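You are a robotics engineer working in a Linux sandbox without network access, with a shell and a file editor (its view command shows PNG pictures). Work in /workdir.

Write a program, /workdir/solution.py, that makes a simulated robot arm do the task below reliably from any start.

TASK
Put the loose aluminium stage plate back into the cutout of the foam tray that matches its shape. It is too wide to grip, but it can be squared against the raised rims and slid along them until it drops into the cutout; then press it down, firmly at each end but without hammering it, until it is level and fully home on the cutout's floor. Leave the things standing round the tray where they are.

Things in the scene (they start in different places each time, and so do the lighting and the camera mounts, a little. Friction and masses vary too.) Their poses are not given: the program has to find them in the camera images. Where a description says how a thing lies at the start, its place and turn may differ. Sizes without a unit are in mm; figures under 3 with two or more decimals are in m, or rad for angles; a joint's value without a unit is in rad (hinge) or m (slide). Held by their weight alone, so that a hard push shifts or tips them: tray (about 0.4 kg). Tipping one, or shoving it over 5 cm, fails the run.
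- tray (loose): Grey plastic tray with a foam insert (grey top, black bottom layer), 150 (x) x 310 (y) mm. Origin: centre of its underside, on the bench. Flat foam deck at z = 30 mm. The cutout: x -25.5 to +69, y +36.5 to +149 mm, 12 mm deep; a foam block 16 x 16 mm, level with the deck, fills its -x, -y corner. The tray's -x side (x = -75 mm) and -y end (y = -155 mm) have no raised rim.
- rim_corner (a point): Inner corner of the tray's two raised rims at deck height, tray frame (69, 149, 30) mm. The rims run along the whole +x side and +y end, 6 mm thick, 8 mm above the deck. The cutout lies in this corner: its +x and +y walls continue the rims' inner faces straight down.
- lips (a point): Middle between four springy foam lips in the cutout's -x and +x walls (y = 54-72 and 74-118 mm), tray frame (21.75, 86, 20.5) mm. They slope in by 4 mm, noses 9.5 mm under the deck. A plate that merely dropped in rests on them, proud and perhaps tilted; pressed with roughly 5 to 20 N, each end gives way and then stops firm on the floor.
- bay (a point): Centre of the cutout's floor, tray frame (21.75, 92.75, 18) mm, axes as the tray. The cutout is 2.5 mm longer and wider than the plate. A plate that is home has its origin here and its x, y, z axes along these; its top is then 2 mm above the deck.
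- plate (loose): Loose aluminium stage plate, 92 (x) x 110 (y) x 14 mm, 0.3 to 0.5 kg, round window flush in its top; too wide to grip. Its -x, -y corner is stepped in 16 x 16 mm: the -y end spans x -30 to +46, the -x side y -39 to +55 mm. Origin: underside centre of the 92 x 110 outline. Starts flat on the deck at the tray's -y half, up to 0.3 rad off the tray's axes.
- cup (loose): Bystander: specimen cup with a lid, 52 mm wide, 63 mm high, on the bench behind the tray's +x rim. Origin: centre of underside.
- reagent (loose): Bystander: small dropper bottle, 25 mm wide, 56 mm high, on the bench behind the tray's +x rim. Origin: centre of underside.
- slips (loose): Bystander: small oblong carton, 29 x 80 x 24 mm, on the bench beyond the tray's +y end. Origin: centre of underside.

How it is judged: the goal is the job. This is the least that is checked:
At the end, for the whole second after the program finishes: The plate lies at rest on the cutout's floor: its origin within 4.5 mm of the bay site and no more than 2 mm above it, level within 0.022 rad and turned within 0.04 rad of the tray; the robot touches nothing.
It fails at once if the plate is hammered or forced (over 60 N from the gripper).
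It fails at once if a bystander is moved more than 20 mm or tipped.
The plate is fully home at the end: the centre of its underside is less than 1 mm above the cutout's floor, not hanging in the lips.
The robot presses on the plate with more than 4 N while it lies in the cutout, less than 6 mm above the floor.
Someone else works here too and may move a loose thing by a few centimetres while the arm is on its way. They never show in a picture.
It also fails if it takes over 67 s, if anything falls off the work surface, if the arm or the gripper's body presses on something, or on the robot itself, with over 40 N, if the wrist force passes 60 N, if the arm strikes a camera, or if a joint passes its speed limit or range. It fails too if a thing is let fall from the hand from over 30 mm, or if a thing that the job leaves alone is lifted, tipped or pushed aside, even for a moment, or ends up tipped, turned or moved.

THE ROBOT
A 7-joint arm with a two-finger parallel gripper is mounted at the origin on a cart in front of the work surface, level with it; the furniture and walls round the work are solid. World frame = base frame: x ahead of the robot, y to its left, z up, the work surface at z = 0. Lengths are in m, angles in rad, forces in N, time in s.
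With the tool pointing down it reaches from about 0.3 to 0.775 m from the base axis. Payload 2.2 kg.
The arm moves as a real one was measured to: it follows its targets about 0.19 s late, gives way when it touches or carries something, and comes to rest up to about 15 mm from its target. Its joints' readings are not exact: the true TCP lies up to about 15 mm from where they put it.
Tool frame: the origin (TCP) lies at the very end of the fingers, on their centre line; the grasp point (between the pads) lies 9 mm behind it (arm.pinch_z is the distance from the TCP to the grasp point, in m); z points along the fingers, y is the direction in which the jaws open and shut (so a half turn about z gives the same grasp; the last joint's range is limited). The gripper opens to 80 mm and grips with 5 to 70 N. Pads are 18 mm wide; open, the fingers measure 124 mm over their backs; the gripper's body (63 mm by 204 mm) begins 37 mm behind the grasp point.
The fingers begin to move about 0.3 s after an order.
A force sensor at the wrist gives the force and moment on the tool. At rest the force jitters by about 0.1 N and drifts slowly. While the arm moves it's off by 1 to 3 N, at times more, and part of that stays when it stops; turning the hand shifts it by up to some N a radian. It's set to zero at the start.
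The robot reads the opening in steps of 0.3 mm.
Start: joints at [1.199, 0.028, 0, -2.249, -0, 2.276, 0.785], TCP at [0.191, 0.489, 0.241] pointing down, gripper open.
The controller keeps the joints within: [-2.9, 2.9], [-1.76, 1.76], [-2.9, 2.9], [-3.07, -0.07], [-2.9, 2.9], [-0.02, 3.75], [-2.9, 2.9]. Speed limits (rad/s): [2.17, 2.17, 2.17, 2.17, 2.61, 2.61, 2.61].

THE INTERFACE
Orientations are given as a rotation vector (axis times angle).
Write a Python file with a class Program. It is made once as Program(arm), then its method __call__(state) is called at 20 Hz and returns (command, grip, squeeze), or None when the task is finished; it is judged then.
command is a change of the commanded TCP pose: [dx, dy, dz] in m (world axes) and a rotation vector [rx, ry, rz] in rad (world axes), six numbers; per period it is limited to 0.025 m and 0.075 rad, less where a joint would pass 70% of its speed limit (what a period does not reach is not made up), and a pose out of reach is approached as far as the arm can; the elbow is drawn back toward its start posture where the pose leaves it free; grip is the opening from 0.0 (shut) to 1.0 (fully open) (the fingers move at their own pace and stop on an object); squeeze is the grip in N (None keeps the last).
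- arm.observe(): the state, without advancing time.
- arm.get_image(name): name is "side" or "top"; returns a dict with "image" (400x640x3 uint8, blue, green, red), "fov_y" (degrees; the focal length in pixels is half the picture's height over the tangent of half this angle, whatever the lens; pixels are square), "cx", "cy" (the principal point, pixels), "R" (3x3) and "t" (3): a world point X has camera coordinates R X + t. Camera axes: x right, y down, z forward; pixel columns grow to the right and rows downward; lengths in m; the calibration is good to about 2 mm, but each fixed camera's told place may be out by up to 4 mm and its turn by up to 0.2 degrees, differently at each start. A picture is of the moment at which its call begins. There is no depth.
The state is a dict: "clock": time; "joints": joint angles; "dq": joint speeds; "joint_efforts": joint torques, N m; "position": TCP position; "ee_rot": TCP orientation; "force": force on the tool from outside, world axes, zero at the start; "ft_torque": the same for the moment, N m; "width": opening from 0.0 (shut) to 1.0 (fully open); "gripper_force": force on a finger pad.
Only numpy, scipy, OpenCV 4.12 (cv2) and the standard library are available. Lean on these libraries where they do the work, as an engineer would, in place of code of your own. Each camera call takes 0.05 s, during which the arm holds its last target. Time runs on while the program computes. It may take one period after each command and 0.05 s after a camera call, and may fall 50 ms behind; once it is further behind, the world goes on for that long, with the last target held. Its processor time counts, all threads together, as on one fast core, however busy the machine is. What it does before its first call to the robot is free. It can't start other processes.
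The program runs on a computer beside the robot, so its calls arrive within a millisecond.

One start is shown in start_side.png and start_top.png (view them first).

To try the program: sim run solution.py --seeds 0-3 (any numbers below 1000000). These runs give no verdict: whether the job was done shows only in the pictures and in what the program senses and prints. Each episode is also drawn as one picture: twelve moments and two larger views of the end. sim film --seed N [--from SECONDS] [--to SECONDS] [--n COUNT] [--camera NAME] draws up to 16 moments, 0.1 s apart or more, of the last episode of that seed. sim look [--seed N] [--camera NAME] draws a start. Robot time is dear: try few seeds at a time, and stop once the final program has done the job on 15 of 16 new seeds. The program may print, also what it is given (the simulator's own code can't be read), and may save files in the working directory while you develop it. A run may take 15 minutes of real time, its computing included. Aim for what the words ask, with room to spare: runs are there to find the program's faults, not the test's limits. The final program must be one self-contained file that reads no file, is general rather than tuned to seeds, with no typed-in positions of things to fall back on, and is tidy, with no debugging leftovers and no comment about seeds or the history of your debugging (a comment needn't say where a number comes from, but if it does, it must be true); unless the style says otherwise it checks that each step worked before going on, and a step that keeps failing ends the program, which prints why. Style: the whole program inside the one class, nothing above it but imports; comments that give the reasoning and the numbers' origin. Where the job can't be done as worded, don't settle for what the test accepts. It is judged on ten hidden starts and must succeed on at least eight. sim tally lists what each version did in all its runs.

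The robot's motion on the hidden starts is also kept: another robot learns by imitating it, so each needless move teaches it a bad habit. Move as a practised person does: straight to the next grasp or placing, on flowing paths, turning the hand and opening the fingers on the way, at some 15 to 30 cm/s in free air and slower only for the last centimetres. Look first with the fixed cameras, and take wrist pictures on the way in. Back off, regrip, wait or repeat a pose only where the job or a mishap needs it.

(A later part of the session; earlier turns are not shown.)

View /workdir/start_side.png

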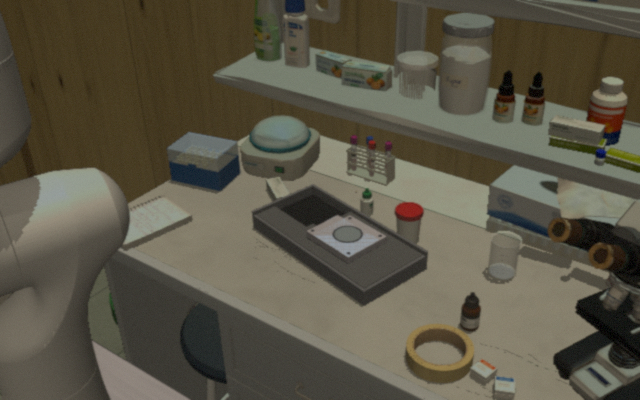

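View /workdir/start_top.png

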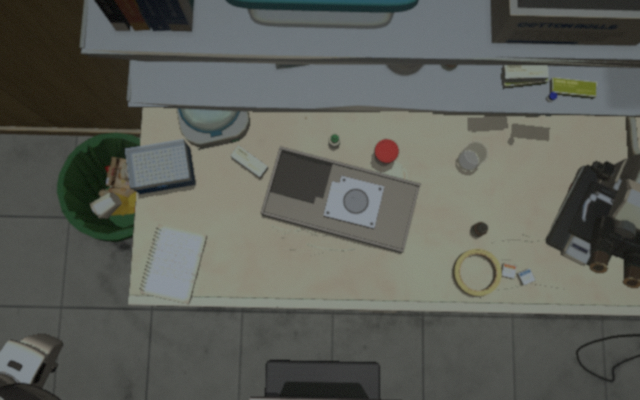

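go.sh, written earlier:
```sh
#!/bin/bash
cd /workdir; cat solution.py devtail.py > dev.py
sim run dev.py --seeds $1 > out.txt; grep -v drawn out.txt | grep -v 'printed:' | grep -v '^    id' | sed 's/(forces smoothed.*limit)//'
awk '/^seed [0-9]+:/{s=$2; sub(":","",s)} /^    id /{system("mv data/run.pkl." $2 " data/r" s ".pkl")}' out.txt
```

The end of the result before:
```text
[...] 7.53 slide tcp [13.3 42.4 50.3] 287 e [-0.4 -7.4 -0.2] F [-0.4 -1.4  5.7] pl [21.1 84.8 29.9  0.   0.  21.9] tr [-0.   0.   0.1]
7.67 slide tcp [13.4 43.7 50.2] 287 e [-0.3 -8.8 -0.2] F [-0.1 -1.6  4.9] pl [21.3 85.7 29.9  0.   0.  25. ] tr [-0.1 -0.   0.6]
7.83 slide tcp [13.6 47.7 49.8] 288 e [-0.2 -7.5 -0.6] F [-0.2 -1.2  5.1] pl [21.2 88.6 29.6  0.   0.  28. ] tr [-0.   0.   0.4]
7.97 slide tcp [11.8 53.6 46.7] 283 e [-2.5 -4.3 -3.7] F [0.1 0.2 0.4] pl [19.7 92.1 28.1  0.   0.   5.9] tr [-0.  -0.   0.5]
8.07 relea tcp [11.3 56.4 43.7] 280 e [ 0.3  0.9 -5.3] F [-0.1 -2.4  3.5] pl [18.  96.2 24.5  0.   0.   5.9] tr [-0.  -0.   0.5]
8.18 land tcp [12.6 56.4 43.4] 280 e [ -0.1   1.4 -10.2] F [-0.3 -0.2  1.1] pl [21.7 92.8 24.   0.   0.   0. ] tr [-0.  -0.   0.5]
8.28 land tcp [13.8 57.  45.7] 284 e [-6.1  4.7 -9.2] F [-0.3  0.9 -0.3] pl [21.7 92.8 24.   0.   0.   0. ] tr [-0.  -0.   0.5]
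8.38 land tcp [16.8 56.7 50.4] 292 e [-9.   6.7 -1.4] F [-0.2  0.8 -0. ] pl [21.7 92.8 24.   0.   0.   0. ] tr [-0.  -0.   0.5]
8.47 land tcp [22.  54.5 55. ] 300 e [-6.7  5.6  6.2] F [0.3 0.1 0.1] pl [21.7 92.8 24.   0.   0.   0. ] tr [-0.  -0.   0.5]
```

```bash
cd /workdir && cat -n solution.py
```

```bash
cd /workdir && cat go.sh devtail.py show.py; sim tally
```

```text
     1	import itertools
     2	
     3	import cv2
     4	import numpy as np
     5	from scipy.spatial.transform import Rotation
     6	
     7	
     8	class Program:
     9	    """Slides the stage plate along the tray's rim into its cutout and presses it home.
    10	
    11	    The shut fingertips rest lightly on the plate's top: rubber holds on aluminium much
    12	    better than the plate does on the deck, so the plate goes with them and swivels about
    13	    them like a caster. The tray slips at under 4 N, too close to the 2 N that the slide
    14	    takes to feel the rims by force, so the top camera guides the slide. Touch gives heights.
    15	
    16	    Poses are (x, y, z, roll, pitch, yaw) in the world as the top camera sees it. The steps
    17	    are generators that yield one command per period.
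    18	    """
    19	
    20	    # Sizes from the task's description.
    21	    DECK, THICK, DEPTH = 0.030, 0.014, 0.012
    22	    BAY = np.array([0.02175, 0.09275, 0.018])       # tray frame
    23	    CORNER = np.array([0.069 - 0.046, 0.149 - 0.055])  # plate's centre when it meets both rims
    24	    PERIOD = 0.05
    25	
    26	    # Spots on the plate's top, all off the window. Pushed at PIVOT, behind its centre and on
    27	    # the side away from the rim, the plate keeps its nose lightly against the rim.
    28	    PIVOT = np.array([-0.022, -0.030, THICK])
    29	    ENDS = np.array([[0.0, -0.036, THICK], [0.0, 0.039, THICK]])
    30	    # A move m of the fingertips, l from the plate's centre, turns it by (m x l) / SWIVEL^2;
    31	    # the length was fitted to tracked slides.
    32	    SWIVEL = 0.06
    33	
    34	    # Tool frame: the tips' corner that touches when the hand leans back, and the middle of
    35	    # the black spot that the shut pads make in the side camera's pictures.
    36	    HEEL = np.array([-0.008, -0.007, 0.0])
    37	    PADS = np.array([-0.003, 0.0, -0.010])
    38	
    39	    DRAG_N = 5.5         # about twice the drag on the plate, so that the fingertips keep their hold
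    40	    PRESS_N = 27.0       # past the 20 N of the stiffest lips, under half the 60 N limit
    41	    TOUCH_SPEED = 0.028  # for the last millimetres before a touch
    42	    LAG = 0.22           # how late the arm follows a steady move, as measured
    43	    ATTEMPTS = 3
    44	
    45	    class Setback(Exception):
    46	        """A step did not work; the text says why."""
    47	
    48	    def __init__(self, arm):
    49	        self.arm = arm
    50	        self.side_link = np.eye(4)    # top camera's world -> side camera's world
    51	        self.tip_error = np.zeros(3)  # true TCP less the one the joints report
    52	        self.pad_votes, self.sight, self.touched = 0.0, np.array([0, 0, 1.0]), False
    53	        self.build_models()
    54	        self.steps = self.job()
    55	
    56	    def __call__(self, state):
    57	        self.state = state
    58	        command = next(self.steps, None)
    59	        return None if command is None else (command, 0.0, 20.0)
    60	
    61	    # ---------------------------------------------------------------- geometry
    62	
    63	    @staticmethod
    64	    def turn(yaw):
    65	        return Rotation.from_euler("z", yaw).as_matrix()
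    66	
    67	    @staticmethod
    68	    def bearing(point):
    69	        return np.arctan2(point[1], point[0])
    70	
    71	    @staticmethod
    72	    def place(pose, points):
    73	        return Rotation.from_euler("xyz", pose[3:]).apply(points) + pose[:3]
    74	
    75	    @staticmethod
    76	    def limit(vector, length):
    77	        return vector * min(1.0, length / max(np.linalg.norm(vector), 1e-12))
    78	
    79	    @staticmethod
    80	    def project(view, points):
    81	        h = points @ view["P"][:, :3].T + view["P"][:, 3]
    82	        return h[..., :2] / h[..., 2:]
    83	
    84	    def in_tray(self):
    85	        """The plate's pose in the tray's frame."""
    86	        pose = self.plate - self.tray
    87	        pose[:3] = self.turn(-self.tray[5]) @ pose[:3]
    88	        return pose
    89	
    90	    def build_models(self):
    91	        """Edge models: rows of (point, 1 mm step along the edge), brighter side on the right."""
    92	        def path(corners, z):
    93	            rows = []
    94	            for a, b in itertools.pairwise(np.array(corners, float)):
    95	                length = np.linalg.norm(b - a)
    96	                for s in np.linspace(4, length - 4, int(length / 4) - 1):
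    97	                    rows.append([*(a + (b - a) * s / length), z, *(b - a) / length, 0])
    98	            return np.array(rows) * 1e-3
    99	
   100	        def circle(x, y, radius, count, sense):
   101	            a = np.linspace(0, 2 * np.pi, count, endpoint=False)
   102	            c, s, z = np.cos(a), np.sin(a), np.zeros(count)
   103	            return np.c_[x + radius * c, y + radius * s, z + 14, -sense * s, sense * c, z] * 1e-3
   104	
   105	        # Shadows on the bench mimic the tray's outline, so its pose is first taken from the
   106	        # cutout's edges and, in the side view, the deck's two open edges.
   107	        near = path([(-25.5, 149), (-25.5, 52.5), (-9.5, 52.5), (-9.5, 36.5), (69, 36.5)], 30)
   108	        self.cutout_edges = np.vstack([near, path([(69, 36.5), (69, 149), (-25.5, 149)], 38)])
   109	        self.open_edges = path([(69, -155), (-75, -155), (-75, 149)], 30)
   110	        self.deck_edges = np.vstack([near, self.open_edges])
   111	        self.tray_edges = np.vstack([near,
   112	                                     path([(69, -155), (69, 149), (-75, 149)], 38),
   113	                                     path([(75, -155), (75, 155), (-75, 155)], 38),
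   114	                                     path([(-75, 155), (-75, -155), (75, -155)], 30)])
   115	        # The window's dark ring and the four holes were measured in the cameras' pictures.
   116	        outline = [(-30, -39), (-46, -39), (-46, 55), (46, 55), (46, -55), (-30, -55), (-30, -39)]
   117	        holes = [circle(x, y, 3, 6, 1) for x, y in [(-38, -31), (-38, 47), (38, 47), (38, -47)]]
   118	        self.plate_edges = np.vstack([path(outline, 14), circle(0, 4, 27, 30, 1),
   119	                                      circle(0, 4, 23, 30, -1), *holes])
   120	
   121	    # ------------------------------------------------------------------ vision
   122	
   123	    def picture(self, name):
   124	        """A grey picture with its projection and a mask of what the arm leaves free."""
   125	        self.state = self.arm.observe()
   126	        shot = self.arm.get_image(name)
   127	        grey = cv2.cvtColor(shot["image"], cv2.COLOR_BGR2GRAY).astype(np.float32)
   128	        focal = grey.shape[0] / 2 / np.tan(np.radians(shot["fov_y"]) / 2)
   129	        K = np.array([[focal, 0, shot["cx"]], [0, focal, shot["cy"]], [0, 0, 1]])
   130	        P = K @ np.c_[shot["R"], shot["t"]] @ (self.side_link if name == "side" else np.eye(4))
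   131	        view = {"name": name, "grey": grey, "P": P, "eye": -np.linalg.solve(P[:, :3], P[:, 3]),
   132	                "free": np.ones(grey.shape, np.uint8)}
   133	        tcp = self.state["position"] + self.tip_error
   134	        hand = Rotation.from_rotvec(self.state["ee_rot"]).as_matrix()
   135	        # The forearm's frame, back from the hand through the last two joints.
   136	        q6, q7 = self.state["joints"][5:]
   137	        link6 = hand @ Rotation.from_euler("ZX", [np.pi / 4 - q7, -np.pi / 2]).as_matrix()
   138	        link5 = link6 @ Rotation.from_euler("ZX", [-q6, -np.pi / 2]).as_matrix()
   139	        wrist = tcp - 0.21 * hand[:, 2] - 0.088 * link6[:, 0]
   140	        for axes, origin, *spans in [
   141	                (hand, tcp, (-.014, .014), (-.025, .025), (-.046, .003)),     # fingers
   142	                (hand, tcp, (-.026, .026), (-.105, .105), (-.125, -.045)),    # gripper's body
   143	                (hand, tcp, (-.032, .032), (0, .09), (-.17, -.12)),           # last link's lug
   144	                (hand, tcp, (-.042, .042), (-.042, .042), (-.30, -.12)),      # last joint
   145	                (link5, wrist, (-.045, .045), (-.05, .12), (-.3, .045))]:     # forearm
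   146	            self.blank(view, np.array(list(itertools.product(*spans))) @ axes.T + origin)
   147	        return view
   148	
   149	    def blank(self, view, corners):
   150	        pixels = self.project(view, corners).round().astype(np.int32)
   151	        cv2.fillConvexPoly(view["free"], cv2.convexHull(pixels), 0)
   152	
   153	    def search(self, view, edges, pose, reach, sweep, cell):
   154	        """The best match of a flat-lying model within reach (m) and sweep (rad) of a pose.
   155	
   156	        It correlates edge directions in a bird's-eye copy of the picture, so that the
   157	        lighting hardly counts.
   158	        """
   159	        size = np.abs(edges[:, :2]).max(0)
   160	        span = np.ceil(size / cell).astype(int) + 1
   161	        template = np.zeros((*(2 * span[::-1] + 1), 2), np.float32)
   162	        col, row = (edges[:, :2] / cell + span).round().astype(int).T
   163	        template[row, col] = np.c_[edges[:, 4], -edges[:, 3]] * 1e3
   164	        half = span + int(reach / cell)
   165	        step = 1.2 * cell / size.max()
   166	        best, found = -np.inf, pose.copy()
   167	        for yaw in pose[5] + np.arange(-sweep, sweep + step / 2, step):
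   168	            axes = self.turn(yaw)[:, :2] * cell
   169	            origin = pose[:3] + [0, 0, edges[0, 2]] - axes @ half
   170	            warp = view["P"] @ np.vstack([np.c_[axes, origin], [0, 0, 1]])
   171	            flat, free = (cv2.warpPerspective(view[layer], warp, tuple(2 * half + 1),
   172	                                              flags=cv2.WARP_INVERSE_MAP | cv2.INTER_LINEAR)
   173	                          for layer in ("grey", "free"))
   174	            gx, gy = cv2.Sobel(flat, -1, 1, 0), cv2.Sobel(flat, -1, 0, 1)
   175	            weight = free / (cv2.magnitude(gx, gy) + 40)
   176	            scores = cv2.matchTemplate(cv2.merge([gx * weight, gy * weight]), template, cv2.TM_CCORR)
   177	            _, score, _, at = cv2.minMaxLoc(scores)
   178	            if score > best:
   179	                best = score
   180	                found[:2], found[5] = (origin + axes @ (at + span))[:2], yaw
   181	        return found
   182	
   183	    def edge_offsets(self, view, edges, pose, reach):
   184	        """For each model point: pixels to the picture's edge, their change with the pose,
   185	        the edge's strength (0 to 1) and whether the point is in sight."""
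   186	        pixels = self.project(view, self.place(pose, edges[:, :3]))
   187	        along = self.project(view, self.place(pose, edges[:, :3] + edges[:, 3:])) - pixels
   188	        along /= np.linalg.norm(along, axis=1, keepdims=True)
   189	        normal = np.c_[-along[:, 1], along[:, 0]]
   190	        steps = np.arange(-reach - 1, reach + 1.1, 0.5)
   191	        grid = pixels[:, None] + steps[:, None] * normal[:, None]
   192	        profile = np.mean([cv2.remap(view["grey"], (grid + k * along[:, None]).astype(np.float32),
   193	                                     None, cv2.INTER_LINEAR) for k in (-1, 0, 1)], axis=0)
   194	        seen = cv2.remap(view["free"], grid.astype(np.float32), None, cv2.INTER_NEAREST).all(1)
   195	        slope = profile[:, 2:] - profile[:, :-2]
   196	        peak = slope[:, 1:-1].argmax(1) + 1
   197	        a, b, c = (slope[np.arange(len(peak)), peak + k] for k in (-1, 0, 1))
   198	        offset = steps[peak + 1] + 0.25 * (a - c) / np.minimum(a - 2 * b + c, -1e-6)
   199	        # A slope under 2.5 grey levels a pixel counts as noise.
   200	        strength = np.clip((b - 2.5) / 6, 0, 1) * (seen & (b >= a) & (b >= c))
   201	        moved = [self.project(view, self.place(pose + d, edges[:, :3])) for d in 1e-4 * np.eye(6)]
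   202	        return offset, ((moved - pixels) * normal).sum(2).T / 1e-4, strength, seen
   203	
   204	    def fit(self, views, edges, prior, shift=0.02, yaw=0.2, rise=1e-6, reaches=(4, 2, 1.5), least=6):
   205	        """Robust least-squares fit of a model's edges; shift, yaw and rise are the prior's
   206	        spreads. Returns the pose and the share of the points in sight (counted as no fewer
   207	        than least) that agree with it."""
   208	        information = np.diag(np.array([shift, shift, rise, rise / 0.04, rise / 0.04, yaw]) ** -2)
   209	        pose = prior.copy()
   210	        for reach in reaches:
   211	            found = [self.edge_offsets(view, edges, pose, reach) for view in views]
   212	            offset, J, strength, seen = map(np.concatenate, zip(*found))
   213	            change = np.zeros(6)
   214	            for scale in (reach / 2, reach / 3, 0.6, 0.5):
   215	                weight = strength / (1 + ((offset - J @ change) / scale) ** 2)
   216	                change = np.linalg.solve(information + J.T @ (J * weight[:, None]),
   217	                                         J.T @ (weight * offset) + information @ (prior - pose))
   218	            pose += change
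   219	        agree = (strength > 0.1) & (np.abs(offset - J @ change) < 0.8)
   220	        # The worse edge direction counts: the long edges fit however far a thing is off lengthwise.
   221	        across = np.tile(np.abs(edges[:, 3]) > np.abs(edges[:, 4]), len(views))
   222	        return pose, min(agree[part].sum() / max(seen[part].sum(), least) for part in (across, ~across))
   223	
   224	    def first_look(self):
   225	        """Finds tray and plate anywhere round the middle of the top view, and ties the side
   226	        camera to the top one: their told poses disagree by up to a centimetre."""
   227	        top, side = self.picture("top"), self.picture("side")
   228	        ray = np.linalg.solve(top["P"][:, :3], [*np.array(top["grey"].shape[::-1]) / 2, 1])
   229	        middle = np.r_[top["eye"] - ray * top["eye"][2] / ray[2], 0, 0, 0]
   230	        tray = self.search(top, self.tray_edges, middle, 0.22, 0.7, 0.005)
   231	        tray, _ = self.fit([top], self.cutout_edges, tray, reaches=(6, 3, 1.5))
   232	        plate = np.r_[self.place(tray, [0, -0.05, self.DECK]), tray[3:]]
   233	        plate = self.search(top, self.plate_edges, plate, 0.08, 0.6, 0.003)
   234	        plate, plate_score = self.fit([top], self.plate_edges, plate)
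   235	        side_tray, side_score = self.fit([side], self.deck_edges, tray, reaches=(8, 4, 2, 1.5))
   236	        side_plate, _ = self.fit([side], self.plate_edges, plate + side_tray - tray)
   237	        # The deck's long edge in the side view gives the tray's turn better than the cutout does.
   238	        tray[5] = plate[5] + side_tray[5] - side_plate[5]
   239	        tray, tray_score = self.fit([top], self.cutout_edges, tray, yaw=0.001, reaches=(2, 1.5, 1.5))
   240	        if min(tray_score, plate_score, side_score) < 0.5:
< truncated lines 241-334 >
..., 0.12), state["clock"]
   335	        ahead = self.goal
   336	        for stage in self.trail:
   337	            stage += (ahead - stage) * dt / (dt + self.LAG / 3)
   338	            ahead = stage
   339	        self.speed = self.speed + self.limit(velocity - self.speed, accel * dt)
   340	        self.goal = self.goal + self.speed * dt
   341	        turned = min((self.clock - self.started) / 2.0, 1.0)  # the hand turns on the way in
   342	        twist = self.attitude(self.trail[-1]) * Rotation.from_rotvec(state["ee_rot"]).inv()
   343	        miss = self.trail[-1] - state["position"]
   344	        error = np.r_[np.clip(miss, -0.006, 0.006), twist.as_rotvec() * (turned == 1)]
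   345	        if load is None:
   346	            rate = 2.0 * np.clip(1.5 - np.linalg.norm(self.goal - self.trail[-1]) / 0.008, 0, 1)
   347	            # A miss too large for friction is motion that the controller left out.
   348	            self.trim[:3] += 2.5 * dt * (miss - self.limit(miss, 0.014))
   349	        else:
   350	            rate = np.array([4.0, 4.0, 4.0, 3.0, 3.0, 3.0] if pinned else [1.8, 1.8, 4.0, 3.0, 3.0, 3.0])
   351	            axes = slice(0, 3) if pinned else slice(2, 3)
   352	            error[axes] = 0.0012 * np.clip(self.force() - [0, 0, load], -5, 5)[axes]
   353	        self.trim += rate * dt * error
   354	        offset = self.trim + np.repeat([0.5, 0.2], 3) * error
   355	        # A lead along the motion overcomes the joints' friction and, under load, the plate's drag.
   356	        if load is None:
   357	            self.lead = np.clip(self.lead + 1.5 * self.speed * dt, -0.003, 0.003)
   358	        else:
   359	            self.lead = self.limit(0.3 * self.speed, 0.006)
   360	        offset[:3] += self.lead
   361	        # Steps stay inside the controller's limits, so that sent remains its true target.
   362	        step = self.limit(self.goal + offset[:3] - self.sent, 0.020)
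   363	        aim = Rotation.from_rotvec(offset[3:]) * self.attitude(self.goal, turned)
   364	        twist = self.limit((aim * self.sent_rot.inv()).as_rotvec(), 0.06)
   365	        self.sent = self.sent + step
   366	        self.sent_rot = Rotation.from_rotvec(twist) * self.sent_rot
   367	        return np.r_[step, twist]
   368	
   369	    def toward(self, gap, top_speed):
   370	        """The velocity that closes a gap, braking at 0.4 m/s^2."""
   371	        return self.limit(6.0 * gap, min(top_speed, np.sqrt(2 * 0.4 * np.linalg.norm(gap))))
   372	
   373	    def halt(self):
   374	        """Makes the present place the goal, without a jump in the arm's target."""
   375	        self.trim[:3] = self.sent - self.state["position"]
   376	        self.goal = self.state["position"].copy()
   377	        self.trail[:] = self.goal
   378	        self.speed, self.lead = np.zeros((2, 3))
   379	
   380	    # ------------------------------------------------------------------- steps
   381	
   382	    def land(self, spot, margin, watch=False):
   383	        """Flies to a spot on the plate and touches down, slowly from margin above it.
   384	        With watch it keeps looking, since plate or tray may be moved meanwhile."""
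   385	        unseen, cameras = 0, itertools.cycle(["side", "top"])
   386	        for tick in range(160):
   387	            target = self.place(self.plate, spot)
   388	            target -= self.tip_error + self.attitude(target).apply(self.HEEL)
   389	            # An arc round the base, as the chord would fold the elbow too far.
   390	            (r0, a0), (r1, a1) = ((np.hypot(*p[:2]), self.bearing(p)) for p in (self.goal, target))
   391	            gap = self.turn(a0) @ [r1 - r0, r0 * (a1 - a0), 0]
   392	            far, height = np.linalg.norm(gap), self.goal[2] - target[2]
   393	            if watch and far < 0.25 and tick % 2:
   394	                if next(cameras) == "side" and far > 0.005 and not self.touched:
   395	                    self.find_pads()
   396	                else:
   397	                    unseen = 0 if self.track() else unseen + 1
   398	                if unseen > 5:
   399	                    raise self.Setback("the camera lost the plate")
   400	            # The glide path is a gentle slope that bends over into the vertical.
   401	            slope, bend = 0.22 * watch, margin * np.exp(-far / 0.02)
   402	            path = 2 * margin - bend + slope * far
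   403	            sink = 5 * (height - path) + (slope + bend / 0.02) * np.linalg.norm(self.speed[:2])
   404	            on_course = np.linalg.norm((self.trail[-1] - self.state["position"])[:2]) < 0.012
   405	            if far < 0.01 and on_course and not unseen:
   406	                sink = self.TOUCH_SPEED + 3 * max(height - margin, 0)
   407	            yield self.servo(self.toward(gap, 0.27) - [0, 0, np.clip(sink, -0.12, 0.12)])
   408	            if self.state["position"][2] - target[2] > margin:
   409	                self.zero += 0.3 * self.force() * (far < 0.04)  # the sensor's offset changes on the way
   410	            elif self.force()[2] > 2.5 and far < 0.01:
   411	                self.free_trim = self.trim.copy()
   412	                self.halt()
   413	                return
   414	            if height < -margin - 0.016:
   415	                break
   416	        raise self.Setback("the fingers did not find the plate's top")
   417	
   418	    def lever(self):
   419	        """From the fingertips to the plate's centre, in the tray's axes."""
   420	        return self.turn(-self.tray[5]) @ (self.plate[:3] - self.tip()) * [1, 1, 0]
   421	
   422	    def swivel(self, move, lever):
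   423	        """The plate's turn for a move of the fingertips (tray's axes), as far as the rim allows."""
   424	        x, y, _, _, _, yaw = self.in_tray()
   425	        if y > 0.06:
   426	            return 0.0  # its nose has dipped between the cutout's walls
   427	        nose_gap = self.CORNER[0] - x + 0.055 * yaw - move[0]
   428	        return max(np.cross(move, lever)[2] / self.SWIVEL ** 2, -nose_gap / (0.055 + lever[1]))
   429	
   430	    def steer(self):
   431	        """The fingertips' velocity: a diagonal that brings the plate to the rim square, as a
   432	        skewed corner would jam there, then straight along the rim."""
   433	        axes, lever = self.turn(self.tray[5]), self.lever()
   434	        x, y, _, _, _, yaw = self.in_tray()
   435	        square = self.turn(-yaw) @ lever
   436	        across = self.CORNER[0] - 0.0004 - x + lever[0] - square[0]
   437	        # The part of the way that the arm has yet to follow counts as done.
   438	        lag = axes.T @ (self.goal - self.state["position"])
   439	        dx, skew, y = across - lag[0], yaw + self.swivel(lag, lever), y + lag[1]
   440	        # The travel along the tray that, together with dx, swivels the skew away. It must end
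   441	        # before the plate tips, some 20 mm further on; the rim turns a trailing corner easily.
   442	        mean = (lever + square) / 2
   443	        dy = min((dx * mean[1] + skew * self.SWIVEL ** 2) / max(mean[0], 0.005), max(0.025 - y, 0.02))
   444	        vx, vy = self.limit(3.0 * np.array([dx, dy]), 0.055)
   445	        vy += (0.07 - vy) * np.clip((0.008 - (across + dx) / 2) / 0.006, 0, 1)
   446	        return axes @ [vx, min(vy, max(0.018, 3.0 * (self.CORNER[1] - y))), 0]
   447	
   448	    def slide(self):
   449	        """Slides the plate to the long rim and along it into the corner, where it drops."""
   450	        trace, start, going, missed = [self.tip()], self.tray.copy(), False, 0
   451	        first_lever = self.lever()
   452	        for tick in range(160):
   453	            # Between pictures the plate goes with the fingertips while they press on it.
   454	            tip = self.tip()
   455	            move = (tip - trace[-1]) * [1, 1, 0] * (self.force()[2] > 1.0)
   456	            trace.append(tip)
   457	            turn = self.swivel(self.turn(-self.tray[5]) @ move, self.lever())
   458	            self.plate[:3] += move
   459	            self.plate[:3] += turn * np.cross([0, 0, 1], self.plate[:3] - tip)
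   460	            self.plate[2], self.plate[5] = min(self.DECK, tip[2] - self.THICK), self.plate[5] + turn
   461	            if tick % 2:
   462	                missed = 0 if self.track() else missed + 1
   463	            # The tail clears the cutout's edge 2.5 mm before the nose meets the end rim.
   464	            dropped = trace[-5:][0][2] - tip[2] > 0.002
   465	            if self.CORNER[1] - self.in_tray()[1] < (0.0025 if dropped else 0.0005):
   466	                return
   467	            if missed > 3:
   468	                raise self.Setback("the camera lost the plate")
   469	            if np.linalg.norm(self.lever() - first_lever) > 0.025:
   470	                raise self.Setback("the fingertips slipped on the plate")
   471	            if np.linalg.norm(self.tray[:2] - start[:2]) > 0.006:
   472	                raise self.Setback("the plate caught and took the tray along")
   473	            going = going or self.force()[2] > 0.6 * self.DRAG_N
   474	            yield self.servo(self.steer() * going, load=self.DRAG_N, accel=0.25)
   475	        raise self.Setback("the plate did not slide into the corner")
   476	
   477	    def press(self):
   478	        """Builds up the force in about a second and holds it until the plate stands firm.
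   479	        Returns how far the plate's top has come down from its height on the deck."""
   480	        # The arm gives down and outward under load; metres a newton, measured by pressing.
   481	        give = self.turn(self.bearing(self.goal)) @ [0.0008, 0, 0.0014]
   482	        load, heights = self.DRAG_N, []
   483	        for _ in range(60):
   484	            rise = min(1.4, self.PRESS_N - load)
   485	            load += rise
   486	            self.trim[:3] -= give * rise
   487	            yield self.servo(np.zeros(3), load=load, pinned=True)
   488	            heights = heights + [self.tip()[2]] if self.force()[2] > self.PRESS_N - 3 else []
   489	            if len(heights) >= 5 and np.ptp(heights[-5:]) < 0.0003:
   490	                return self.DECK + self.THICK - heights[-1]
   491	        raise self.Setback("the plate did not stop firm under the press")
   492	
   493	    def release(self):
   494	        """Takes the load off the way it was put on, so that nothing is dragged, and starts upward."""
   495	        self.halt()
   496	        loaded = self.trim.copy()
   497	        periods = max(2, round(self.force()[2] / 3.5))
   498	        for k in range(1, periods + 15):
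   499	            self.trim = loaded + (self.free_trim - loaded) * min(k / periods, 1)
   500	            yield self.servo(np.array([0, 0, 0.05 * (k >= periods - 1)]))
   501	            if k >= periods and self.force()[2] < 1.5:
   502	                return
   503	
   504	    def glide(self, target, within=0.002):
   505	        while np.linalg.norm(target - self.goal) > within:
   506	            yield self.servo(self.toward(target - self.goal, 0.25))
   507	
   508	    def stand_clear(self):
   509	        """After a setback: lets go, swings back the way it came and looks afresh."""
   510	        if self.force()[2] > 1.5:
   511	            yield from self.release()
   512	        yield from self.glide(np.r_[self.goal[:2], 0.12], within=0.04)
   513	        yield from self.glide(np.r_[(self.turn(0.5) @ self.goal)[:2], 0.16])
   514	        for _ in range(3):
   515	            yield self.servo(np.zeros(3))
   516	            self.track()
   517	
   518	    def in_cutout(self):
   519	        x, y, _, _, _, yaw = self.in_tray()
   520	        return y > self.BAY[1] - 0.001 and abs(x - self.BAY[0]) < 0.002 and abs(yaw) < 0.03
   521	
   522	    def bring_to_cutout(self):
   523	        # A plate with its nose toward the rim is turned back best from further behind, one with
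   524	        # its nose away from it from further to the side.
   525	        skew = np.clip(self.in_tray()[5], -0.3, 0.3)
   526	        yield from self.land(self.PIVOT + skew * np.array([-0.015, 0.022, 0]), 0.014, watch=True)
   527	        if not self.touched:
   528	            # The first touch gives the rest of the TCP's error, along the side camera's line of sight.
   529	            miss = self.DECK + self.THICK - self.tip()[2]
   530	            self.tip_error = self.tip_error + self.sight * miss / self.sight[2]
   531	            self.touched = True
   532	        yield from self.slide()
   533	        yield from self.release()
   534	
   535	    def press_home(self):
   536	        """Presses each end down to the floor, then lifts the hand and looks at the result."""
   537	        home = np.r_[self.place(self.tray, self.BAY), self.tray[3:]]
   538	        self.plate = home + [0, 0, self.DEPTH / 2, 0, 0, 0]  # on the lips, about half way down
   539	        for end in self.ENDS:
   540	            yield from self.land(end, 0.006)
   541	            depth = yield from self.press()
   542	            # Fingertips and arm give about 1 mm under the press; an end caught above the
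   543	            # lips' noses is at least 2.5 mm short.
   544	            if depth < self.DEPTH - 0.0003:
   545	                raise self.Setback("an end of the plate stopped short of the floor")
   546	            yield from self.release()
   547	        yield from self.glide(self.goal + [0, 0, 0.05])
   548	        # The cutout holds the plate in place, so the side view alone shows height and tilt. In
   549	        # the arm's shadow that is coarser than touch, but it would show a plate that sprang back.
   550	        view = self.picture("side")
   551	        tray, _ = self.fit([view], self.open_edges, self.tray, 0.001, 0.005)
   552	        home = np.r_[self.place(tray, self.BAY), tray[3:]]
   553	        pose, score = self.fit([view], self.plate_edges, home, 0.001, 0.01, rise=0.003)
   554	        self.final = np.r_[pose - home, score]
   555	        if score < 0.35 or pose[2] - home[2] > 0.0025 or np.abs(pose[3:5]).max() > 0.05:
   556	            raise self.Setback("the side camera does not show the plate level on the floor")
   557	
   558	    def job(self):
   559	        try:
   560	            self.first_look()
   561	        except self.Setback as setback:
   562	            print("Stopped:", setback)
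   563	            return
   564	        self.start_servo()
   565	        for _ in range(self.ATTEMPTS):
   566	            try:
   567	                if not self.in_cutout():
   568	                    yield from self.bring_to_cutout()
   569	                yield from self.press_home()
   570	                print("The plate is home.")
   571	                return
   572	            except self.Setback as setback:
   573	                print("Setback:", setback)
   574	            yield from self.stand_clear()
   575	        print("Stopped: the plate is still not home after", self.ATTEMPTS, "attempts")
```

```text
#!/bin/bash
cd /workdir; cat solution.py devtail.py > dev.py
sim run dev.py --seeds $1 > out.txt; grep -v drawn out.txt | grep -v 'printed:' | grep -v '^    id' | sed 's/(forces smoothed.*limit)//'
awk '/^seed [0-9]+:/{s=$2; sub(":","",s)} /^    id /{system("mv data/run.pkl." $2 " data/r" s ".pkl")}' out.txt

import pickle, time, traceback, os
_Base=Program
class Program(_Base):
    def __init__(s,arm):
        s.log=[]; s.pics=[]
        super().__init__(arm)
    def picture(s,name):
        v=super().picture(name); s.pics.append(dict(v,st=s.state,n=len(s.log))); return v
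    def search(s,*a):
        if s.log: print('search at %.2f'%s.state['clock'],'plate' if a[1] is s.plate_edges else 'tray')
        return super().search(*a)
    def press(s):
        d=yield from super().press(); s.depths=getattr(s,'depths',[])+[d]; return d
    def job(s):
        yield from super().job()
        s.tend=s.state['clock']
        t=s.turn(.5)@s.goal; t[2]=.17
        while np.linalg.norm(t-s.goal)>.002: yield s.servo(s.toward(t-s.goal,.25))
        for _ in range(6): yield s.servo(np.zeros(3))
        s.plate[2]=.018; s.track(); s.track()
        V=[s.picture('top'),s.picture('side')]
        st,_=s.fit([V[1]],s.open_edges,s.tray)
        s.plate,sc=s.fit(V,s.plate_edges,s.plate,.005,.05,.01)
        r=s.in_tray(); r[:3]-=s.BAY
        print('VERDICT',(r*1e3).round(1),round(sc,2),'t',round(s.tend,1),'sidetray',((st-s.tray)[[0,1,5]]*1e3).round(1))
    def __call__(s,st):
        try: c=super().__call__(st)
        except Exception: traceback.print_exc(); c=None
        g=s.steps; names=[]; loc={}
        while g is not None and g.gi_frame is not None:
            names.append(g.gi_code.co_name); loc={k:v for k,v in g.gi_frame.f_locals.items() if isinstance(v,(int,float,np.floating,np.bool_))}; g=g.gi_yieldfrom
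        d={k:np.copy(getattr(s,k)) for k in('goal','sent','tray','plate','tip_error','zero','yaw','score','trim') if hasattr(s,k)}
        s.log.append(dict(d,st=s.state,phase=names[-1] if names else 'end',loc=loc))
        if c is None:
            for p in s.pics: p['grey']=p['grey'].astype(np.uint8)
            s.log[0]['edges']=s.tray_edges; pickle.dump((s.log,s.pics),open('/workdir/data/run.pkl.%d'%round(s.log[0]['plate'][0]*1e6),'wb'))
            np.set_printoptions(precision=1,suppress=True,linewidth=200)
            print('tray0',s.log[0]['tray'][[0,1,5]]*1e3,'plate shift',([l for l in s.log if l['phase']!='land'][0]['plate']-s.log[0]['plate'])[[0,1,5]]*1e3,'moved',(s.tray-s.log[0]['tray'])[[0,1,5]]*1e3,'end',s.in_tray()[[0,1,5]]*1e3,'tiperr',s.tip_error*1e3,round(float(np.max(s.pad_votes)),2),'maxtrim',np.abs([l['trim'][:3] for l in s.log if l['phase']=='land']).max(0)*1e3,'depth',np.array(getattr(s,'depths',[]))*1e3,'final',getattr(s,'final',np.zeros(1))*1e3,'q4 %.2f'%min(l['st']['joints'][3] for l in s.log))
            print('id',round(s.log[0]['plate'][0]*1e6))
        return c
import sys,pickle,numpy as np,cv2
from scipy.spatial.transform import Rotation
from solution import Program
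np.set_printoptions(precision=1,suppress=True,linewidth=220)
p=Program(None); log,pics=pickle.load(open(f'data/r{sys.argv[1]}.pkl','rb')); k=int(sys.argv[2]); t0=float(sys.argv[3]); t1=float(sys.argv[4])
for l in log[::k]:
    st=l['st']
    if not t0<=st['clock']<=t1: continue
    p.tray,p.plate=l['tray'],l['plate']; Q=p.turn(-log[0]['tray'][5]); R=Rotation.from_rotvec(st['ee_rot']).as_matrix()
    print('%.2f'%st['clock'],l['phase'][:5],'tcp',Q@(st['position']-log[0]['tray'][:3])*1e3,'%.0f'%(1e3*np.arcsin(R[2,0])),'e',Q@(st['position']-l['goal'])*1e3,'F',Q@(st['force']-l['zero']),'pl',p.in_tray()*1e3,'tr',np.r_[(Q@(l['tray']-log[0]['tray'])[:3])[:2],(l['tray']-log[0]['tray'])[5]]*1e3)
rows=[]
for n in('side','top'):
    P=[q for q in pics if q['name']==n and t0<=q['st']['clock']<=t1+.3]
    if not P: continue
    T=[]
    for i in np.linspace(0,len(P)-1,8).round().astype(int):
        v=P[i]; l=log[min(v['n'],len(log)-1)]; o=p.project(v,p.place(l['plate'],[0,0,.014])).astype(int)-[60,50]; z=4
        cr=lambda a:cv2.resize(a[o[1]:o[1]+100,o[0]:o[0]+120],None,fx=z,fy=z,interpolation=cv2.INTER_CUBIC)
        im=cv2.cvtColor(cv2.convertScaleAbs(cr(v['grey']),alpha=1.5),cv2.COLOR_GRAY2BGR); im[...,0][cr(v['free'])==0]//=2
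        for e,q,c in((p.plate_edges[::2],l['plate'],(0,0,255)),((log[0]['edges'] if n=='top' else p.deck_edges)[::2],l['tray'],(0,255,0))):
            for u in p.project(v,p.place(q,e[:,:3])): cv2.circle(im,tuple(((u-o+.5)*z).astype(int)),1,c,-1)
        cv2.circle(im,tuple(((p.project(v,v['st']['position']+l['tip_error'])-o+.5)*z).astype(int)),3,(255,255,0),-1)
        cv2.putText(im,'%.2f'%v['st']['clock'],(5,20),0,.7,(0,255,255),2); T.append(im)
    rows+=[np.hstack(T[:4]),np.hstack(T[4:])]
cv2.imwrite('z.png',np.vstack(rows))
versions 1-1: 2 runs
version 2, grab.py: 12 runs, on seeds 0-11; peak wrist force 0 N, highest fall 0 mm, largest shift of a thing to be left alone 0 mm
version 3, grab.py: 12 runs, on seeds 0-11; peak wrist force 0 N, highest fall 0 mm, largest shift of a thing to be left alone 0 mm
version 4, exp.py: 1 runs, on seeds 4; peak wrist force 17 N, highest fall 0 mm, largest shift of a thing to be left alone 0 mm
version 5, exp.py: 2 runs, on seeds 7-8; peak wrist force 10 N, highest fall 0 mm, largest shift of a thing to be left alone 0 mm
version 6, dev.py: 1 runs, on seeds 7; peak wrist force 31 N, highest fall 0 mm, largest shift of a thing to be left alone 0 mm
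version 7, dev.py: 1 runs, on seeds 7; peak wrist force 28 N, highest fall 0 mm, largest shift of a thing to be left alone 32 mm
version 8, dev.py: 1 runs, on seeds 7; peak wrist force 28 N, highest fall 0 mm, largest shift of a thing to be left alone 0 mm
version 9, dev.py: 3 runs, on seeds 9-11; peak wrist force 31 N, highest fall 0 mm, largest shift of a thing to be left alone 0 mm
version 10, dev.py: 5 runs, on seeds 0-3,9; peak wrist force 31 N, highest fall 0 mm, largest shift of a thing to be left alone 0 mm
version 11, dev.py: 4 runs, on seeds 0-2,9; peak wrist force 30 N, highest fall 0 mm, largest shift of a thing to be left alone 1 mm
version 12, dev.py: 8 runs, on seeds 1,4-6,12-15; peak wrist force 29 N, highest fall 0 mm, largest shift of a thing to be left alone 20 mm
version 13, dev.py: 4 runs, on seeds 4-5,12-13; peak wrist force 28 N, highest fall 0 mm, largest shift of a thing to be left alone 0 mm
The program as it stands hasn't run.
```

```bash
cd /workdir && sed -n 238,336p solution.py
```

```bash
cd /workdir && ./go.sh 0,7,9,1; cat out.txt | head -30
```

```text
        tray[5] = plate[5] + side_tray[5] - side_plate[5]
        tray, tray_score = self.fit([top], self.cutout_edges, tray, yaw=0.001, reaches=(2, 1.5, 1.5))
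        if min(tray_score, plate_score, side_score) < 0.5:
            raise self.Setback("the cameras do not show the tray and the plate")
        self.tray, self.plate = tray, plate
        self.side_link[:3, :3] = self.turn(side_tray[5] - tray[5])
        self.side_link[:3, 3] = side_tray[:3] - self.side_link[:3, :3] @ tray[:3]
        # For following the tray, keep the edges that show in this light, where they show.
        offset, J, strength, _ = self.edge_offsets(top, self.tray_edges, tray, 1.5)
        slope = J[:, :3] * [1, 1, 0] @ self.turn(tray[5])
        self.tray_edges[:, :3] += slope * (offset / (slope ** 2).sum(1))[:, None]
        self.tray_edges = self.tray_edges[strength > 0.3]

    def follow(self, view, edges, pose, shift, yaw):
        """Updates a pose, searching round it if the thing has been moved; also says if it was seen."""
        near, score = self.fit([view], edges, pose, shift, yaw)
        if score < 0.5:
            # A jump needs more evidence than a stay: a few points fit almost anywhere.
            rough = self.search(view, edges, pose, 0.07, 0.35, 0.003)
            far, far_score = self.fit([view], edges, rough, least=20)
            if far_score > max(0.65, score + 0.3):
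                return far, True
        return (near, True) if score > 0.35 else (pose, False)

    def track(self):
        """Updates plate and tray from the top camera; returns whether it saw the plate."""
        view = self.picture("top")
        self.plate, seen = self.follow(view, self.plate_edges, self.plate, 0.003, 0.05)
        box = list(itertools.product((-.047, .047), (-.056, .056), (0, self.THICK)))
        self.blank(view, self.place(self.plate, box))
        self.tray, _ = self.follow(view, self.tray_edges, self.tray, 0.0007, 0.004)
        return seen

    def find_pads(self):
        """Measures the TCP's error across the side camera's line of sight. The shut pads show
        as a black spot, some 9 pixels wide, that is darker than all four of its sides."""
        view = self.picture("side")
        told = self.state["position"] + Rotation.from_rotvec(self.state["ee_rot"]).apply(self.PADS)
        expected = self.project(view, told)
        reach, gap = 14, 7  # pixels: 25 mm of error in arm and camera; from the spot to its sides
        patch = cv2.getRectSubPix(view["grey"], (2 * (reach + gap) + 1,) * 2, tuple(expected))
        core, rim = (np.log(cv2.blur(patch, (n, n)) + 5) for n in (7, 3))
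        sides = np.min([np.roll(rim, k, axis) for k in (-gap, gap) for axis in (0, 1)], axis=0)
        # Over several pictures the pads keep their place in the patch; the background does not.
        self.pad_votes = self.pad_votes + np.clip(sides - core, -0.1, 1)[gap:-gap, gap:-gap]
        _, contrast, _, at = cv2.minMaxLoc(self.pad_votes)
        if contrast > 0.5:
            ray = np.linalg.solve(view["P"][:, :3], [*(expected + at - reach), 1])
            self.sight = ray / np.linalg.norm(ray)
            self.tip_error = view["eye"] + self.sight * (self.sight @ (told - view["eye"])) - told

    # ------------------------------------------------------------------ motion

    def start_servo(self):
        self.state = self.arm.observe()
        self.started = self.clock = self.state["clock"] - self.PERIOD
        self.goal, self.sent = self.state["position"].copy(), self.state["position"].copy()
        self.trail = np.tile(self.goal, (3, 1))
        self.sent_rot = Rotation.from_rotvec(self.state["ee_rot"])
        self.first_rot = Rotation.from_euler("z", -self.bearing(self.goal)) * self.sent_rot
        self.speed, self.lead, self.zero = np.zeros((3, 3))
        self.trim, self.free_trim = np.zeros(6), np.zeros(6)
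        # Leaning back takes the wrist out of the top camera's view of the plate. Near the base
        # less is needed, and more would fold the elbow to the end of its range.
        spots = self.place(self.plate, self.PIVOT), self.place(self.tray, self.BAY + self.PIVOT)
        reach = min(np.hypot(*spot[:2]) for spot in spots)
        self.lean = np.clip(2.4 * (reach - 0.35), 0.08, 0.34)

    def attitude(self, position, turned=1.0):
        """The hand's orientation at a place, a share of the way from the start's.

        It leans straight toward the base: a sideways lean would roll the forearm over the plate
        and is close to a singular posture. A heading of 0.4 rad shows the pads' flank to the
        side camera and swings the gripper's body off the plate's nose.
        """
        bearing = self.bearing(position)
        working = Rotation.from_euler("YZX", [-self.lean, max(0.4 - bearing, 0.15), np.pi])
        part = (self.first_rot.inv() * working) ** (turned ** 2 * (3 - 2 * turned))
        return Rotation.from_euler("z", bearing) * self.first_rot * part

    def force(self):
        return self.state["force"] - self.zero

    def tip(self):
        """Where the fingertips' touching corner truly is."""
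        hand = Rotation.from_rotvec(self.state["ee_rot"])
        return self.state["position"] + hand.apply(self.HEEL) + self.tip_error

    def servo(self, velocity, load=None, pinned=False, accel=0.7):
        """One period's command: moves the goal at a velocity and trims the arm's target.

        Joint friction leaves the arm millimetres off, so a PI loop holds it to where a merely
        late arm would be. With a load it holds that downward force instead of a height, and
        if pinned also no force sideways.
        """
        self.state = state = self.arm.observe()
        dt, self.clock = min(state["clock"] - self.clock, 0.12), state["clock"]
        ahead = self.goal
        for stage in self.trail:
```

```text
seed 0: ran (17.25 s)
  peaks : {'wrist_N': 27.28, 'joint_speed': 0.33}
    The plate is home.
    VERDICT [ 0.2  0.8 -0.7 -1.6  2.3 -2.9] 0.97 t 13.7 sidetray [-0.   0.1  2.6]
    tray0 [ 561.1  -68.3 -242.9] plate shift [-0.1 -0.1  0.3] moved [ 0.5  0.2 -3.8] end [21.9 93.5 -2.9] tiperr [-1.4  1.1 -3.7] 2.1 maxtrim [3.5 4.7 1.3] depth [13.3 13.3] final [ -0.   -0.2  -0.7  21.  -18.9   0.  769.2] q4 -2.48
seed 7: ran (17.2 s, 0.05 s of it while the program computed)
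  peaks : {'wrist_N': 27.29, 'joint_speed': 0.35}
    The plate is home.
    VERDICT [ 0.2  0.9  0.2  0.6  1.  -0.6] 0.98 t 13.7 sidetray [-0.3 -0.1  2.8]
    tray0 [ 556.6   32.5 -137. ] plate shift [-0.3 -0.1  2.2] moved [ 0.1  0.  -1.1] end [22.  93.6 -0.6] tiperr [ 1.8  6.  -3.2] 1.09 maxtrim [1.6 3.7 1.2] depth [13. 13.] final [ -0.3   0.3   0.8  -0.2 -12.2   0.  747.3] q4 -2.52
seed 9: ran (16.65 s, 0.05 s of it while the program computed)
  peaks : {'wrist_N': 29.45, 'joint_speed': 0.42}
    The plate is home.
    VERDICT [ 0.4  0.4 -0.4  0.4  4.6  0.9] 0.99 t 13.4 sidetray [-0.  -0.1  0.9]
    tray0 [452.  -49.1 134.3] plate shift [-0.2 -0.2  1.8] moved [-0.   0.  -0.5] end [22.2 93.2  0.9] tiperr [ 0.1  6.3 -2.8] 1.84 maxtrim [3.2 3.  0.8] depth [13.3 13.5] final [ -0.1   0.1  -0.2   2.1 -12.8  -2.5 954. ] q4 -2.68
seed 1: ran (17.45 s, 0.05 s of it while the program computed)
  peaks : {'wrist_N': 28.25, 'joint_speed': 0.37}
    The plate is home.
    VERDICT [ 0.3 -1.4 -0.3 -3.   0.9 -0.9] 1.0 t 14.1 sidetray [-0.4  0.   2.9]
    tray0 [498.5 -25.4 232.3] plate shift [-0.1 -0.1 -0.2] moved [1.5 2.1 3.2] end [22.1 91.3 -0.9] tiperr [-6.6  7.7 -3.5] 2.52 maxtrim [3.5 4.8 1.3] depth [13.8 14.1] final [  1.1  -1.4  -0.4   0.7 -13.3  -1.3 781.6] q4 -2.61
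4 run
seed 0: ran (17.25 s)
  peaks (forces smoothed over 0.04 s; joint_speed as a share of its limit): {'wrist_N': 27.28, 'joint_speed': 0.33}
  printed:
    The plate is home.
    VERDICT [ 0.2  0.8 -0.7 -1.6  2.3 -2.9] 0.97 t 13.7 sidetray [-0.   0.1  2.6]
    tray0 [ 561.1  -68.3 -242.9] plate shift [-0.1 -0.1  0.3] moved [ 0.5  0.2 -3.8] end [21.9 93.5 -2.9] tiperr [-1.4  1.1 -3.7] 2.1 maxtrim [3.5 4.7 1.3] depth [13.3 13.3] final [ -0.   -0.2  -0.7  21.  -18.9   0.  769.2] q4 -2.48
    id 546371
seed 7: ran (17.2 s, 0.05 s of it while the program computed)
  peaks (forces smoothed over 0.04 s; joint_speed as a share of its limit): {'wrist_N': 27.29, 'joint_speed': 0.35}
  printed:
    The plate is home.
    VERDICT [ 0.2  0.9  0.2  0.6  1.  -0.6] 0.98 t 13.7 sidetray [-0.3 -0.1  2.8]
    tray0 [ 556.6   32.5 -137. ] plate shift [-0.3 -0.1  2.2] moved [ 0.1  0.  -1.1] end [22.  93.6 -0.6] tiperr [ 1.8  6.  -3.2] 1.09 maxtrim [1.6 3.7 1.2] depth [13. 13.] final [ -0.3   0.3   0.8  -0.2 -12.2   0.  747.3] q4 -2.52
    id 536472
seed 9: ran (16.65 s, 0.05 s of it while the program computed)
  peaks (forces smoothed over 0.04 s; joint_speed as a share of its limit): {'wrist_N': 29.45, 'joint_speed': 0.42}
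  printed:
    The plate is home.
    VERDICT [ 0.4  0.4 -0.4  0.4  4.6  0.9] 0.99 t 13.4 sidetray [-0.  -0.1  0.9]
    tray0 [452.  -49.1 134.3] plate shift [-0.2 -0.2  1.8] moved [-0.   0.  -0.5] end [22.2 93.2  0.9] tiperr [ 0.1  6.3 -2.8] 1.84 maxtrim [3.2 3.  0.8] depth [13.3 13.5] final [ -0.1   0.1  -0.2   2.1 -12.8  -2.5 954. ] q4 -2.68
    id 452670
seed 1: ran (17.45 s, 0.05 s of it while the program computed)
  peaks (forces smoothed over 0.04 s; joint_speed as a share of its limit): {'wrist_N': 28.25, 'joint_speed': 0.37}
  printed:
    The plate is home.
    VERDICT [ 0.3 -1.4 -0.3 -3.   0.9 -0.9] 1.0 t 14.1 sidetray [-0.4  0.   2.9]
    tray0 [498.5 -25.4 232.3] plate shift [-0.1 -0.1 -0.2] moved [1.5 2.1 3.2] end [22.1 91.3 -0.9] tiperr [-6.6  7.7 -3.5] 2.52 maxtrim [3.5 4.8 1.3] depth [13.8 14.1] final [  1.1  -1.4  -0.4   0.7 -13.3  -1.3 781.6] q4 -2.61
    id 496288
seed 0 drawn, picture: /workdir/pics/film_60_0.png
seed 1 drawn, picture: /workdir/pics/film_60_1.png
```

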